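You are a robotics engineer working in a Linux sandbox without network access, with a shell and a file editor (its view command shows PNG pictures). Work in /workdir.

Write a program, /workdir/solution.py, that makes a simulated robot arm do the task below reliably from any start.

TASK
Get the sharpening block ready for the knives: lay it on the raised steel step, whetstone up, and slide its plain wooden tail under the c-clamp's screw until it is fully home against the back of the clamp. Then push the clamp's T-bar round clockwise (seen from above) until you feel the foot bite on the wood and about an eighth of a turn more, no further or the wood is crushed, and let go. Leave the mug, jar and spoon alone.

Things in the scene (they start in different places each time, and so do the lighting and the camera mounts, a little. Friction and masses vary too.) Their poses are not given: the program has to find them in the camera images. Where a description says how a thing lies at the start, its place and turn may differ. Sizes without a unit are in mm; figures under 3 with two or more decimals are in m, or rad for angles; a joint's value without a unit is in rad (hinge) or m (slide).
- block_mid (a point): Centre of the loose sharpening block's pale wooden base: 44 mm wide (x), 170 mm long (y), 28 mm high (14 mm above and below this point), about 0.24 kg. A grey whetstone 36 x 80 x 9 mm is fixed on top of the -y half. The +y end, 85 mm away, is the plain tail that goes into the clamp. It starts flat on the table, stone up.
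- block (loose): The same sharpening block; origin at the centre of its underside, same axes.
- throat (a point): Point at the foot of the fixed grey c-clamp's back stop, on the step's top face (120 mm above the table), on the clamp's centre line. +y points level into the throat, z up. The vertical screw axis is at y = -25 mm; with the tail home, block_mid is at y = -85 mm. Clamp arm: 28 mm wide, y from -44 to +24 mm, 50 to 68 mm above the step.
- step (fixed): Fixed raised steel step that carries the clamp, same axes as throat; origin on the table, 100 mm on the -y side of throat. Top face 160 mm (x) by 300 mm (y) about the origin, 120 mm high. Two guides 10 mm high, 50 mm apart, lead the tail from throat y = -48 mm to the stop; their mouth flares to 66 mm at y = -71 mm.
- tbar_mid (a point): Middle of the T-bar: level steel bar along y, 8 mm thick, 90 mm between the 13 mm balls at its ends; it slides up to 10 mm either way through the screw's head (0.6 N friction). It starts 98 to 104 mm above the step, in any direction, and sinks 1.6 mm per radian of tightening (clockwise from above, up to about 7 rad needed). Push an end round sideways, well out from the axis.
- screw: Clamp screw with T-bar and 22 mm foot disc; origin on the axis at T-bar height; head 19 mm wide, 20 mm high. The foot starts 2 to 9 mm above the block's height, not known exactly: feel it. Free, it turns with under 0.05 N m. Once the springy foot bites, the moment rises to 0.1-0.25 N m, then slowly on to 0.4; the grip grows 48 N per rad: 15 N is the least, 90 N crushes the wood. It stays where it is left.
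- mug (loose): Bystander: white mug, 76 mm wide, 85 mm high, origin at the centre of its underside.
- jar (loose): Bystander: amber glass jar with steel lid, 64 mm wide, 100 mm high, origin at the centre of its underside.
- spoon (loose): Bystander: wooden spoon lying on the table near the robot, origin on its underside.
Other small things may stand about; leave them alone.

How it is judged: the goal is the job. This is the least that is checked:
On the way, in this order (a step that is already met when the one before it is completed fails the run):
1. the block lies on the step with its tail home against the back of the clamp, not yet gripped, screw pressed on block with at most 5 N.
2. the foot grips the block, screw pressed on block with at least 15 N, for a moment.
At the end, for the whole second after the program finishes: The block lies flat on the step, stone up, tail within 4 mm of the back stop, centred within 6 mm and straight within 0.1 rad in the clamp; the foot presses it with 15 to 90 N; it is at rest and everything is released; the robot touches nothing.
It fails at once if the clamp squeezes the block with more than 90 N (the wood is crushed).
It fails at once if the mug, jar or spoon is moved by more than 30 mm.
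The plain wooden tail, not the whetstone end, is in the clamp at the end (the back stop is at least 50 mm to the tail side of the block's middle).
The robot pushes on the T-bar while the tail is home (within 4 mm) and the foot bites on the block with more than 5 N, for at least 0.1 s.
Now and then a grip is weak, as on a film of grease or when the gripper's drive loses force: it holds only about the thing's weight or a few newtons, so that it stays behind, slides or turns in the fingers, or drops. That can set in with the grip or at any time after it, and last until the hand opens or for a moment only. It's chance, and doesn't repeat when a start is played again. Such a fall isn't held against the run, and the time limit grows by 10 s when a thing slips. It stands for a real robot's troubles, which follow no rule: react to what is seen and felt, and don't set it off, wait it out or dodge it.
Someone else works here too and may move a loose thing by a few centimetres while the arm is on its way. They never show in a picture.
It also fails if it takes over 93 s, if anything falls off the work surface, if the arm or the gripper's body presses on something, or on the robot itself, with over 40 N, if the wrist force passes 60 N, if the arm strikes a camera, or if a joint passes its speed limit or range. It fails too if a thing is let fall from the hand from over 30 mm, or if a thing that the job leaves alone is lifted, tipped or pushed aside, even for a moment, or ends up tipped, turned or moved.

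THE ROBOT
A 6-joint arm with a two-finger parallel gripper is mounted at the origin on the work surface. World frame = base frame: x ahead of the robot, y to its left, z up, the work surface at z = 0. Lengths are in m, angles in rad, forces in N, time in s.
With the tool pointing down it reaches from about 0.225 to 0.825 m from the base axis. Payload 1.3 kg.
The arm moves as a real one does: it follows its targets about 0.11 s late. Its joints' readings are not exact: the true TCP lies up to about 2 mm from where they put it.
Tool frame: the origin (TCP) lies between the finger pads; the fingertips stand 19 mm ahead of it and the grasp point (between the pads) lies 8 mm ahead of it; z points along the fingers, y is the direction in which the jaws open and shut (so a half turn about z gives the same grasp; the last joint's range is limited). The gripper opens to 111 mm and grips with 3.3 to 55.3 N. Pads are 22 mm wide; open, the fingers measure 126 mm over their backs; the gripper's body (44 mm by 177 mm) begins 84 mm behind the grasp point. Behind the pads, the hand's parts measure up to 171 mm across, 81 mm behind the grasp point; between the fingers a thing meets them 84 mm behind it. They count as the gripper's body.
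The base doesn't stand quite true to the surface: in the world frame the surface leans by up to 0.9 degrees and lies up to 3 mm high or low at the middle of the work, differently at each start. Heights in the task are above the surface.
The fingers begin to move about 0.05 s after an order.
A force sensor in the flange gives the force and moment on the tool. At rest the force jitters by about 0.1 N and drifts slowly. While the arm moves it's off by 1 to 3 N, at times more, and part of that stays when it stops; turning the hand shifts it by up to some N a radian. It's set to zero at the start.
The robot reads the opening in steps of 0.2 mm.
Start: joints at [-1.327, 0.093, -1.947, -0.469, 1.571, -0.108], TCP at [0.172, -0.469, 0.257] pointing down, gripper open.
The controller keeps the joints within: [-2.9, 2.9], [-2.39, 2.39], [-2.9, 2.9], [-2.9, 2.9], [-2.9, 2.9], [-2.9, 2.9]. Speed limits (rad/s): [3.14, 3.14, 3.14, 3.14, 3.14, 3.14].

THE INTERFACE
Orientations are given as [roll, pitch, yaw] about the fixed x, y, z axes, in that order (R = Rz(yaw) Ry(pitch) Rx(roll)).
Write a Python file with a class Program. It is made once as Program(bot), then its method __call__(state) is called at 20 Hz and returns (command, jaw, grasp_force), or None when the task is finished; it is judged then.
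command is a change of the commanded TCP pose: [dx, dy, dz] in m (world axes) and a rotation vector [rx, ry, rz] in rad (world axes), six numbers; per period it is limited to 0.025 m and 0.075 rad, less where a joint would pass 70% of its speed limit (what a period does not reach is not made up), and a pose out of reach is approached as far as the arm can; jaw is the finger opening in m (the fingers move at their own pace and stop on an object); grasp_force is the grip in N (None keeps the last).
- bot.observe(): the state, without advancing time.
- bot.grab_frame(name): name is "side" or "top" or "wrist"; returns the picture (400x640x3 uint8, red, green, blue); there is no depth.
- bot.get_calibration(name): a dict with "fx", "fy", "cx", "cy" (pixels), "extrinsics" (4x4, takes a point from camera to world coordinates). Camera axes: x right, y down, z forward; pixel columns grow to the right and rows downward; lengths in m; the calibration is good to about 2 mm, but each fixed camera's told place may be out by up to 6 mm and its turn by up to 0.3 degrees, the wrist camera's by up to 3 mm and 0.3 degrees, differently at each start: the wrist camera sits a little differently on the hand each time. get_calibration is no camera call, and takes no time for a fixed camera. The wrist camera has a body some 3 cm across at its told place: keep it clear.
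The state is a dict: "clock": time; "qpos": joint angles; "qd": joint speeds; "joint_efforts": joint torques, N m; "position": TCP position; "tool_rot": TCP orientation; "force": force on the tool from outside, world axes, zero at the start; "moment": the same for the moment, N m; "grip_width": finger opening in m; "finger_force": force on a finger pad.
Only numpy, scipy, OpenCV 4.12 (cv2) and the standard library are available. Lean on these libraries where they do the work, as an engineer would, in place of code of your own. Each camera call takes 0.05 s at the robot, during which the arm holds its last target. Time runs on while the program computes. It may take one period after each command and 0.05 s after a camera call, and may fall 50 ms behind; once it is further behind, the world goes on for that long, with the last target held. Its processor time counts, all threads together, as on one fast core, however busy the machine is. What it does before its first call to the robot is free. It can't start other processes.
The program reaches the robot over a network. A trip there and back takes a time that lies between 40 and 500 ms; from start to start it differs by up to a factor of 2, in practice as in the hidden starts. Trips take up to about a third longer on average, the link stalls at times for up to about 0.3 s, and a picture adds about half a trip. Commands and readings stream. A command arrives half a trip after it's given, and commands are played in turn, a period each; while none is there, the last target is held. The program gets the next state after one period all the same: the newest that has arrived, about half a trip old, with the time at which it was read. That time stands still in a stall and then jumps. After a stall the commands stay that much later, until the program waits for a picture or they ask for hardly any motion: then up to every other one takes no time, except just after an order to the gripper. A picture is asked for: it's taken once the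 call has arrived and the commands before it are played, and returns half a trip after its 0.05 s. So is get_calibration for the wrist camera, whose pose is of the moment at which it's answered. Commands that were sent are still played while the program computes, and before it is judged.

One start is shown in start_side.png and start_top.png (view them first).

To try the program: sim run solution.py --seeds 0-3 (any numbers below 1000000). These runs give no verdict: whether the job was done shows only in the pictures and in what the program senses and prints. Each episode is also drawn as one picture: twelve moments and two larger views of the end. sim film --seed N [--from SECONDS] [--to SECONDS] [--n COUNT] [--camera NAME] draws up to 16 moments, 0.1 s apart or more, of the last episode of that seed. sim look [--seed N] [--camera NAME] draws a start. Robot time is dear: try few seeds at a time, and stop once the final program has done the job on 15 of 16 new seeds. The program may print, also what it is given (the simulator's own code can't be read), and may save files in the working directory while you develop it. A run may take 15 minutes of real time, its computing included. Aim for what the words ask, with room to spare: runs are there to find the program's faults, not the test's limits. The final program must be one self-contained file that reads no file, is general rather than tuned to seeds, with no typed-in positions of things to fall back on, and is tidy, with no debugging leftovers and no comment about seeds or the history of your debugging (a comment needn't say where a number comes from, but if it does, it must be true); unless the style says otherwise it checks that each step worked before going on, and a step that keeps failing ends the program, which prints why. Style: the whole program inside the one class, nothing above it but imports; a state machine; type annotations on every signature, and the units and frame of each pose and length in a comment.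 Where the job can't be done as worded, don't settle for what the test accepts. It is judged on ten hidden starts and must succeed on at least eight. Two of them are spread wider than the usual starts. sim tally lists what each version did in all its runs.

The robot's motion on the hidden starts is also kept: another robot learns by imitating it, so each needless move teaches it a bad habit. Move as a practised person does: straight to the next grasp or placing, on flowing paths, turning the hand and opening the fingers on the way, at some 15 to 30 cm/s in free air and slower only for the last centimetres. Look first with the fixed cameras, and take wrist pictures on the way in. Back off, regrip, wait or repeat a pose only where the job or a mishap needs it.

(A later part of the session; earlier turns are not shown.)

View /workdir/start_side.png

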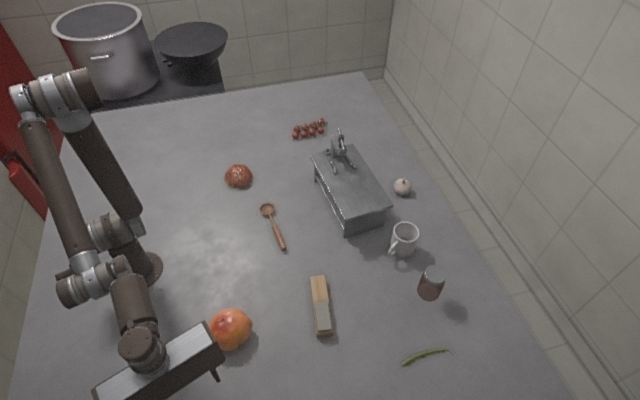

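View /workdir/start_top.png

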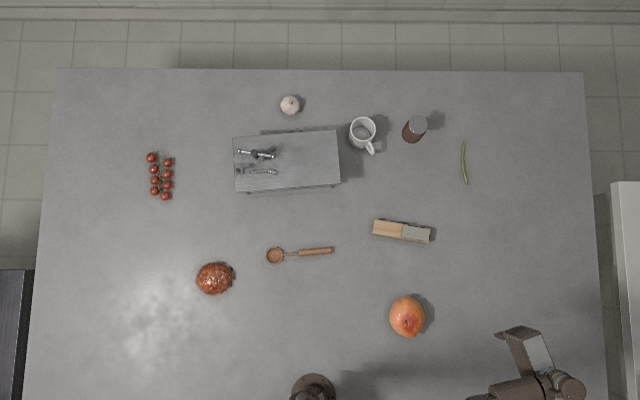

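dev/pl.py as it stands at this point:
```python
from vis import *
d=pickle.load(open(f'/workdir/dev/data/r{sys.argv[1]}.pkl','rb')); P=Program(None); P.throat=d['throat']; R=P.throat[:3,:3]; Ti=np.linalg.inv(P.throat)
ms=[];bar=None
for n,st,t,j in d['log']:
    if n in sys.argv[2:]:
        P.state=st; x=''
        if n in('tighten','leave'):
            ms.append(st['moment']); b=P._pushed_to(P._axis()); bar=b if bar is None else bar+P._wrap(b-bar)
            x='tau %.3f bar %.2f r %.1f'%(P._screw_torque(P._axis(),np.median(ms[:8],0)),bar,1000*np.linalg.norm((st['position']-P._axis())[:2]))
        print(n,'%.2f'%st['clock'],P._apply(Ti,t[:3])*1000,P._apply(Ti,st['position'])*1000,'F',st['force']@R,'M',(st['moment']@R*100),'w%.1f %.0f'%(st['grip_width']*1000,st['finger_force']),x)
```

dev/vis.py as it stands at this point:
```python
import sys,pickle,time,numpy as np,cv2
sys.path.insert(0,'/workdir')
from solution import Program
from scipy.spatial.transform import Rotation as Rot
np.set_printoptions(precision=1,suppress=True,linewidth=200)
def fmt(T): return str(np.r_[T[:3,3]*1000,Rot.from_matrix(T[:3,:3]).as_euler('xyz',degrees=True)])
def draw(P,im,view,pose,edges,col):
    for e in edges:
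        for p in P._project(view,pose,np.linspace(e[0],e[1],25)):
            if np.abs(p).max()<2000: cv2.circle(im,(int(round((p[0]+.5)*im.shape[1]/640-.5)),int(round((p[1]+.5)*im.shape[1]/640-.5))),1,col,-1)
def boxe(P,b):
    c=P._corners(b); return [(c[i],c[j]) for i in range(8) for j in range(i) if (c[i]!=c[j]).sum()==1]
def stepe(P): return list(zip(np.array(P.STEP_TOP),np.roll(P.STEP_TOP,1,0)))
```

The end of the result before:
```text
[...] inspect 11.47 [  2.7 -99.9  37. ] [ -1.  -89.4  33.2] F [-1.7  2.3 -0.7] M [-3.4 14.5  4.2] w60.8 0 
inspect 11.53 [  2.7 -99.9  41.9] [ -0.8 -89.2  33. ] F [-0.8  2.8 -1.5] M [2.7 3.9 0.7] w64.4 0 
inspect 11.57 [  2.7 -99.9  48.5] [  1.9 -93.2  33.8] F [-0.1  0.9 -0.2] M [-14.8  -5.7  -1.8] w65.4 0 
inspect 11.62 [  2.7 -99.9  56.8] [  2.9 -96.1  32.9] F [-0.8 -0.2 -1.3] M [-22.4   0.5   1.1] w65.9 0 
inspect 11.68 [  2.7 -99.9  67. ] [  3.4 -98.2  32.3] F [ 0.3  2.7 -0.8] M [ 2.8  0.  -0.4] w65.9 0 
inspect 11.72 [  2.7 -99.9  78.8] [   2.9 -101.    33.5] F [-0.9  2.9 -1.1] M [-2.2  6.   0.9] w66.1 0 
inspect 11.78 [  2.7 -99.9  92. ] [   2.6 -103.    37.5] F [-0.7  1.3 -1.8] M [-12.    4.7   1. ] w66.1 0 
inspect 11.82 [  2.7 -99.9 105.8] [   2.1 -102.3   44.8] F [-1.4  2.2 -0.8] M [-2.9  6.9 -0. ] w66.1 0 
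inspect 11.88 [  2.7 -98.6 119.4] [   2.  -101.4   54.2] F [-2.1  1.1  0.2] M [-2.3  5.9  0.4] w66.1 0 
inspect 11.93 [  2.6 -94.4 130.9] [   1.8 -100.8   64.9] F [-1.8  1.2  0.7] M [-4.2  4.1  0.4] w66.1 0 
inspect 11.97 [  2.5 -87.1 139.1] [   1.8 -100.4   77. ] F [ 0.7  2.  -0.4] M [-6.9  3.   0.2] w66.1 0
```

```bash
cd /workdir; python3 dev/pl.py 5 grasp carry | cut -c1-140 | sed -n '18,50p'; python3 dev/pl.py 5 lay | tail -8;  python3 dev/pl.py 2 slide | sed -n '38,75p'
```

```text
grasp 4.22 [ -75.1 -381.7  -91. ] [ -75.4 -383.7  -74.4] F [ 2.2 -1.  -0.2] M [-14.7  -8.2  -8.3] w94.9 0 
grasp 4.28 [ -75.1 -381.7  -91.5] [ -75.4 -383.7  -79. ] F [ 1.4 -0.7 -0.1] M [-16.7  -7.   -9.5] w94.9 0 
grasp 4.33 [ -75.1 -381.7  -91.6] [ -75.2 -383.4  -82.7] F [ 2.1 -0.9  0.3] M [-16.6 -10.2  -9.9] w94.9 0 
grasp 4.38 [ -75.1 -381.7  -91.6] [ -75.1 -383.   -85.8] F [ 2.5 -1.3  0.1] M [-15.  -10.9 -10. ] w94.9 0 
grasp 4.42 [ -75.1 -381.7  -91.6] [ -75.1 -382.8  -88. ] F [ 2.6 -1.   0.3] M [-14.2  -9.8  -8.8] w94.9 0 
grasp 4.47 [ -75.1 -381.7  -91.6] [ -75.  -382.6  -89.6] F [ 1.7 -0.2  0. ] M [-12.1  -9.   -8. ] w94.9 0 
grasp 4.53 [ -75.1 -381.7  -91.6] [ -74.9 -382.4  -90.4] F [ 1.7 -1.   0.3] M [-13.4  -9.3  -9.7] w94.9 0 
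grasp 4.58 [ -75.1 -381.7  -91.6] [ -74.8 -382.3  -90.7] F [ 2.  -1.   0.3] M [-14.4  -8.9 -10.1] w94.3 0 
grasp 4.62 [ -75.1 -381.7  -91.6] [ -74.6 -382.2  -90.8] F [ 2.2 -0.9  0.2] M [-15.4  -9.1  -9.3] w89.7 0 
grasp 4.67 [ -75.1 -381.7  -91.6] [ -74.6 -382.1  -90.8] F [ 2.1 -1.1  0.3] M [-14.5 -10.4 -11.6] w82.8 0 
grasp 4.72 [ -75.1 -381.7  -91.6] [ -74.6 -382.1  -90.8] F [ 2.1 -1.2  0.2] M [-14.7 -10.1 -10.9] w75.1 0 
grasp 4.78 [ -75.1 -381.7  -91.6] [ -74.6 -382.1  -90.8] F [ 1.9 -1.1  0.3] M [-15.4 -11.3 -10.5] w67.5 0 
grasp 4.83 [ -75.1 -381.7  -91.6] [ -74.6 -382.   -90.8] F [ 2.  -0.9  0.1] M [-15.  -10.6 -10. ] w59.6 0 
grasp 4.88 [ -75.1 -381.7  -91.6] [ -74.6 -382.   -90.9] F [ 1.9 -1.4  0.1] M [-15.7 -12.   -8.7] w51.5 0 
carry 4.92 [ -75.1 -381.7  -91.1] [ -74.6 -382.   -90.9] F [ 2.2 -1.7  0.1] M [-21.2 -23.9 -12.7] w43.8 28 
carry 4.97 [ -75.1 -381.7  -89.6] [ -74.6 -382.   -90.9] F [ 1.7 -1.1  0.4] M [-12.   -4.2  -8.3] w43.8 40 
carry 5.03 [ -75.1 -381.7  -86.3] [ -74.6 -382.   -90.9] F [ 1.8 -1.   0.5] M [-12.8  -5.   -7.4] w43.8 40 
carry 5.08 [ -75.1 -381.7  -81.4] [ -74.6 -382.   -90.9] F [ 1.8 -0.9  0.5] M [-11.7  -5.6  -7.3] w43.8 40 
carry 5.12 [ -75.1 -381.7  -74.8] [ -74.6 -382.   -90.9] F [ 1.9 -0.9  0.6] M [-13.1  -1.7  -6. ] w43.8 24 
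carry 5.17 [ -75.1 -381.7  -66.3] [ -74.6 -382.   -90.9] F [ 1.6 -0.9  0.9] M [-11.1   2.3  -6.6] w43.8 14 
carry 5.22 [ -75.1 -381.7  -56.2] [ -74.6 -382.   -90.9] F [ 2.  -1.2  1. ] M [-16.   -9.9  -8.4] w43.8 14 
carry 5.28 [ -75.1 -381.7  -44.3] [ -75.6 -381.7  -90.9] F [ 3.3 -1.5 -0.5] M [-23.3 -23.7 -14.1] w43.8 14 
carry 5.33 [ -75.1 -381.7  -31.1] [ -77.9 -380.8  -89.9] F [ 2.2 -0.6 -3.1] M [-23.5  -4.7  -8.6] w43.8 14 
carry 5.38 [ -75.1 -381.7  -17.2] [ -78.7 -380.7  -85.2] F [ 2.  -1.1 -4.2] M [-38.2 -10.2  -9.9] w43.6 40 
carry 5.42 [ -75.1 -381.7   -3.2] [ -79.3 -380.4  -78. ] F [ 2.2 -1.1 -3.1] M [-27.3 -11.7 -11.3] w43.6 40 
carry 5.47 [ -75.  -381.3   10.7] [ -80.5 -379.9  -69.8] F [ 2.1 -0.8 -3.8] M [-26.3  -4.1 -11. ] w43.6 40 
carry 5.53 [ -74.4 -379.8   24.5] [ -81.2 -379.5  -59.9] F [ 2.2 -0.8 -3.7] M [-31.4  -2.6  -7.7] w43.6 40 
carry 5.58 [ -73.  -375.9   37.6] [ -81.  -379.5  -47.8] F [ 3.1 -0.7 -3.4] M [-25.8  -6.4 -10.2] w43.6 40 
carry 5.62 [ -70.4 -368.9   48.8] [ -80.4 -379.8  -34.2] F [ 2.  -0.9 -3.1] M [-25.3  -6.6  -9.4] w43.6 40 
carry 5.67 [ -66.8 -359.    57.1] [ -79.9 -380.   -20.2] F [ 2.2 -2.  -3. ] M [-29.3  -6.9  -9.6] w43.6 40 
carry 5.72 [ -62.4 -347.1   62. ] [ -79.5 -380.    -6.3] F [ 2.4  0.3 -1.8] M [-27.4  -5.9 -11. ] w43.6 40 
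carry 5.78 [ -57.6 -334.3   64.1] [ -79.  -379.3    7.5] F [ 1.9 -0.3 -1.3] M [-23.9  -8.1  -9.6] w43.6 40 
carry 5.83 [ -52.8 -321.2   64.6] [ -78.  -378.4   20.9] F [ 1.5 -1.9 -0.1] M [-28.   -4.   -8.7] w43.6 40 
lay 7.79 [   1.3 -179.6   39.9] [   2.5 -180.3   48.3] F [ 1.2 -0.7 -1.6] M [-20.9  -8.2  -6.9] w43.6 40 
lay 7.84 [   1.3 -179.6   38.5] [   2.3 -180.2   46.4] F [ 1.3 -1.2 -2.3] M [-24.3  -9.6 -10.1] w43.6 40 
lay 7.89 [   1.4 -179.6   37.1] [   2.2 -180.1   44.8] F [ 1.7 -0.8 -2. ] M [-21.6  -9.   -6.7] w43.6 40 
lay 7.94 [   1.4 -179.5   36.1] [   2.1 -180.1   43.1] F [ 1.8 -0.7 -2. ] M [-22.   -8.1  -7.3] w43.6 40 
lay 7.99 [   1.4 -179.5   35.4] [   2.1 -180.    41.5] F [ 1.8 -0.7 -2.1] M [-23.   -9.3  -8.4] w43.6 40 
lay 8.04 [   1.4 -179.5   35. ] [   1.9 -180.    39.9] F [ 1.7 -0.3 -1.9] M [-23.  -10.2  -8.9] w43.6 40 
lay 8.09 [   1.4 -179.5   34.9] [   1.9 -180.    38.4] F [ 1.8 -0.8 -1.7] M [-19.4 -11.3  -8. ] w43.6 40 
lay 8.14 [   1.4 -179.5   34.9] [   1.8 -179.9   37.1] F [ 1.7 -0.7 -2.2] M [-20.7  -8.1  -6.6] w43.6 40 
slide 10.68 [  1.7 -90.6  32.1] [  2.8 -98.4  32. ] F [-2.8 -5.7  3.3] M [-32.   41.4  30.8] w43.8 40 
slide 10.73 [  1.7 -89.9  32.1] [  3.  -98.4  32. ] F [-2.9 -6.7  4.1] M [-46.7  50.9  38. ] w43.8 40 
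slide 10.78 [  1.7 -89.2  32.1] [  3.2 -98.4  31.9] F [-3.1 -7.3  4.4] M [-61.5  62.5  40.2] w43.8 40 
slide 10.83 [  1.7 -88.5  32.1] [  3.3 -98.4  32. ] F [-4.3 -8.7  5.4] M [-74.6  83.5  48. ] w43.8 40 
slide 15.38 [  1.8 -97.   29.1] [  2.  -95.7  30. ] F [-4.9 -3.1  4.7] M [-35.3  80.5  18.6] w43.8 23 
slide 15.43 [  1.6 -97.3  29.2] [  2.  -95.9  30. ] F [-0.6 -1.   1.6] M [-12.3   6.6   4. ] w43.8 40 
slide 15.48 [  1.3 -98.   29.4] [  2.  -95.9  29.9] F [-0.5 -0.3  0.6] M [-5.7 -4.3  1.6] w43.8 40 
slide 15.53 [  1.2 -98.8  29.4] [  2.  -96.   29.9] F [-0.8 -0.3  0.5] M [-5.1  0.2  1.5] w43.8 40 
slide 15.58 [  1.2 -99.5  29.4] [  2.1 -96.1  29.9] F [-0.7 -0.2  0.5] M [-5.   1.   1.5] w43.8 40 
slide 15.63 [  1.2 -99.9  29.4] [  2.1 -96.2  30. ] F [-0.9 -0.1  0.6] M [-1.3  1.6  3.2] w43.8 40 
slide 15.68 [   1.2 -100.    29.4] [  2.2 -96.3  30. ] F [-0.5 -0.2  0.6] M [2.2 4.4 3.5] w43.8 40 
slide 15.73 [   1.2 -100.1   29.4] [  2.1 -96.4  30. ] F [-0.1 -0.2  1.2] M [ 4.4 -5.8  2.2] w43.8 40 
slide 15.78 [  1.2 -99.4  29.4] [  2.1 -96.5  30. ] F [-0.3  0.2  1.6] M [  5.4 -10.7   0.6] w43.8 40 
slide 15.83 [  1.2 -98.7  29.4] [  2.1 -96.8  29.9] F [-0.5  0.3  2.2] M [  4.1 -13.5   4.3] w43.8 40 
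slide 15.88 [  1.2 -98.   29.4] [  2.1 -97.3  29.9] F [-0.6  0.5  3. ] M [14.  -8.5  3.7] w43.8 40 
slide 15.93 [  1.2 -97.3  29.4] [  2.2 -97.6  29.9] F [-0.7  0.8  3.7] M [24.  -8.7  4.5] w43.8 40 
slide 15.97 [  1.2 -96.6  29.4] [  2.2 -97.8  29.9] F [-0.7  0.4  3.7] M [ 26.3 -11.1   3.1] w43.8 40 
slide 16.03 [  1.2 -95.9  29.4] [  2.2 -97.9  29.9] F [-0.5  0.5  4.2] M [ 36.1 -14.9   2.2] w43.8 40 
slide 16.08 [  1.2 -95.2  29.4] [  2.2 -98.   29.9] F [-0.7  0.8  4.5] M [ 41.2 -14.    2.2] w43.8 40 
slide 16.13 [  1.2 -94.5  29.4] [  2.2 -98.1  29.9] F [-0.6  0.7  4.6] M [ 45.6 -15.2   4.6] w43.8 40 
slide 16.18 [  1.2 -93.8  29.4] [  2.2 -98.2  29.9] F [-0.5  0.6  4.9] M [ 50.  -15.1   7.8] w43.8 40 
slide 16.23 [  1.2 -93.1  29.4] [  2.2 -98.3  29.9] F [-0.3  0.3  5.4] M [ 52.9 -14.2   8.6] w43.8 40 
slide 16.28 [  1.2 -92.4  29.4] [  2.2 -98.3  29.9] F [-0.1 -0.2  5.2] M [ 48.1 -18.5   8. ] w43.8 40 
slide 16.33 [  1.2 -91.7  29.4] [  2.2 -98.3  29.9] F [-0.4 -0.6  5.7] M [ 44.3 -15.8   8.6] w43.8 40 
slide 16.38 [  1.2 -91.   29.4] [  2.1 -98.3  29.9] F [-0.5 -1.4  5.8] M [ 39.4 -16.    4.9] w43.8 40 
slide 16.43 [  1.2 -90.3  29.4] [  2.1 -98.2  29.9] F [-0.3 -1.6  5.7] M [ 36.8 -17.4   5.4] w43.8 40 
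slide 16.48 [  1.2 -89.6  29.4] [  2.1 -98.2  29.9] F [-0.4 -1.3  5.8] M [ 40.6 -14.7   6.2] w43.8 40 
slide 16.52 [  1.2 -88.9  29.4] [  2.1 -98.2  29.9] F [-0.4 -1.5  5.8] M [ 40.7 -18.9   7.7] w43.8 40 
slide 16.58 [  1.2 -88.2  29.4] [  2.1 -98.1  29.9] F [-1.  -1.7  5.7] M [34.  -4.5  8.8] w43.8 40 
slide 16.63 [  1.2 -87.5  29.4] [  2.1 -98.1  29.9] F [-1.5 -1.6  5.5] M [34.9  1.  12. ] w43.8 40 
slide 16.68 [  1.2 -86.8  29.4] [  2.1 -98.   29.9] F [-1.6 -1.9  4.8] M [33.1  6.4 11.8] w43.8 40 
slide 16.73 [  1.2 -86.1  29.4] [  2.1 -98.   29.9] F [-1.5 -2.1  4.8] M [30.7  6.  12.2] w43.8 40 
slide 16.78 [  1.2 -86.1  29.4] [  2.2 -97.9  30. ] F [-1.7 -2.3  4.1] M [31.1  9.5 11.9] w43.8 40 
slide 16.79 [  1.2 -86.1  29.4] [  2.2 -97.9  30. ] F [-1.6 -2.1  4. ] M [32.2  9.4 13.7] w43.8 40 
slide 16.79 [  1.2 -86.1  29.4] [  2.2 -97.9  30. ] F [-1.6 -2.1  4. ] M [32.2  9.4 13.7] w43.8 40 
slide 16.79 [  1.2 -86.1  29.4] [  2.2 -97.9  30. ] F [-1.6 -2.1  4. ] M [32.2  9.4 13.7] w43.8 40 
slide 16.98 [  1.2 -86.1  29.4] [  2.8 -95.5  29.9] F [-2.9 -5.1  4.5] M [-10.9  63.1  23.7] w43.8 40 
slide 17.03 [  1.2 -86.1  29.4] [  3.  -95.5  29.9] F [-4.2 -6.4  6.2] M [-21.3 107.5  34.6] w43.8 40
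```

```bash
cd /workdir; cat > dev/t7.py <<'E'
from vis import *
from scipy.ndimage import median_filter
np.set_printoptions(precision=4)
P=Program(None)
for s in range(6):
    d=pickle.load(open(f'/workdir/dev/data/r{s}.pkl','rb')); P.throat=d['throat']; ms=[];bar=None;R=[]
    for n,st,t,j in d['log']:
        if n=='tighten':
            P.state=st; ms.append(st['moment']); b=P._pushed_to(P._axis()); bar=b if bar is None else bar+P._wrap(b-bar)
            m=st['moment']-np.median(ms[:8],0); F=np.array([-m[1],m[0]])/.187; fl=P._apply(P._tool(),np.array([0,0,-.18])); a=(fl-P._axis())[:2]
            R.append((st['clock'],bar,P._screw_torque(P._axis(),np.median(ms[:8],0)),m[2]+a[0]*F[1]-a[1]*F[0],*F))
    R=np.array(R); R=R[np.r_[True,np.diff(R[:,0])>0]]; rate=-np.gradient(R[:,1],R[:,0]); k=(R[:,1]<R[0,1]-.9)&(R[:,1]>R[-1,1]+1.0)
    for c in (2,3):
        y=median_filter(R[:,c],3)[k]; A=np.c_[np.ones(k.sum()),rate[k],R[k,4:6]]; x=np.linalg.lstsq(A,y,rcond=None)[0]
        print(s,c,'mean %.3f sd %.4f'%(y.mean(),y.std()),x,'res %.4f'%(y-A@x).std(),'bitten %.3f'%np.mean(R[R[:,1]<R[-1,1]+.4,c]))
E
python3 dev/t7.py
```

```text
0 2 mean 0.063 sd 0.0087 [ 0.0472  0.0092 -0.0017 -0.0007] res 0.0078 bitten 0.141
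0 3 mean 0.062 sd 0.0084 [ 0.0478  0.0085 -0.0012 -0.0007] res 0.0077 bitten 0.142
1 2 mean 0.055 sd 0.0158 [0.0536 0.0047 0.0035 0.0042] res 0.0133 bitten 0.178
1 3 mean 0.054 sd 0.0159 [0.0536 0.0048 0.0042 0.0043] res 0.0132 bitten 0.176
2 2 mean 0.060 sd 0.0124 [ 0.0508  0.0037 -0.0031  0.0033] res 0.0104 bitten 0.169
2 3 mean 0.059 sd 0.0123 [ 0.051   0.0035 -0.0029  0.0031] res 0.0106 bitten 0.167
3 2 mean 0.061 sd 0.0089 [ 0.0478  0.0092 -0.001  -0.0011] res 0.0082 bitten 0.144
3 3 mean 0.060 sd 0.0089 [ 0.0454  0.0096 -0.0008 -0.0016] res 0.0082 bitten 0.142
4 2 mean 0.061 sd 0.0182 [ 0.0238  0.0242 -0.0049 -0.0004] res 0.0110 bitten 0.151
4 3 mean 0.060 sd 0.0179 [ 0.0243  0.0234 -0.0047 -0.0003] res 0.0109 bitten 0.151
5 2 mean 0.063 sd 0.0162 [ 0.0427  0.0083 -0.0048  0.0062] res 0.0118 bitten 0.155
5 3 mean 0.063 sd 0.0162 [ 0.0432  0.0086 -0.0039  0.0059] res 0.0121 bitten 0.153
```

```bash
cd /workdir; cat > dev/t8.py <<'E'
from vis import *
P=Program(None); ims=[]
for s in range(20):
    d=pickle.load(open(f'dev/data/s{s}.pkl','rb'))
    vs=[P._prepare(d[c][0],d[c][1],d[c][1]['extrinsics']) for c in('top','side')]
    b=P._find_block(vs,np.r_[P.REACH_MID,0],1.1); print(s,fmt(b))
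    im=P._plan(vs[0],d['top'][0],b@P._shift(0,0,.1),380,.0013)
    q=lambda x,y:(int(190+x/.0013),int(190+y/.0013))
    cv2.rectangle(im,q(-.0885,-.055),q(.0885,-.01),(0,255,0)); ims.append(im[::-1])
cv2.imwrite('dev/t.png',np.vstack([np.hstack(ims[i:i+5]) for i in range(0,20,5)])[...,::-1])
E
python3 dev/t8.py
```

View /workdir/dev/t.png

```text
0 [ 581.4 -190.2    0.     0.     0.    20. ]
1 [ 409.1 -149.4    0.     0.     0.     4. ]
2 [ 432.8 -333.9    0.     0.     0.   -40. ]
3 [ 372. -228.    0.    0.    0.    0.]
4 [ 484.7 -330.1    0.     0.     0.   -20. ]
5 [ 562.9 -176.6    0.     0.     0.   -20. ]
6 [ 548.2 -222.7    0.     0.     0.   -12. ]
7 [ 517.4 -223.8    0.     0.     0.    16. ]
8 [ 522.7 -247.4    0.     0.     0.    -4. ]
9 [ 544.1 -118.6    0.     0.     0.    12. ]
10 [ 536.  -321.4    0.     0.     0.    16. ]
11 [ 546.4 -130.3    0.     0.     0.   -12. ]
12 [ 423.6 -203.4    0.     0.     0.    -4. ]
13 [ 581.5 -315.5    0.     0.     0.   -28. ]
14 [ 405.4 -151.8    0.     0.     0.    24. ]
15 [ 534.1 -345.2    0.     0.     0.     4. ]
16 [ 500.7 -257.9    0.     0.     0.    20. ]
17 [ 406.4 -298.4    0.     0.     0.     8. ]
18 [ 582. -234.    0.    0.    0.    0.]
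19 [ 602.4 -270.9    0.     0.     0.     8. ]
```

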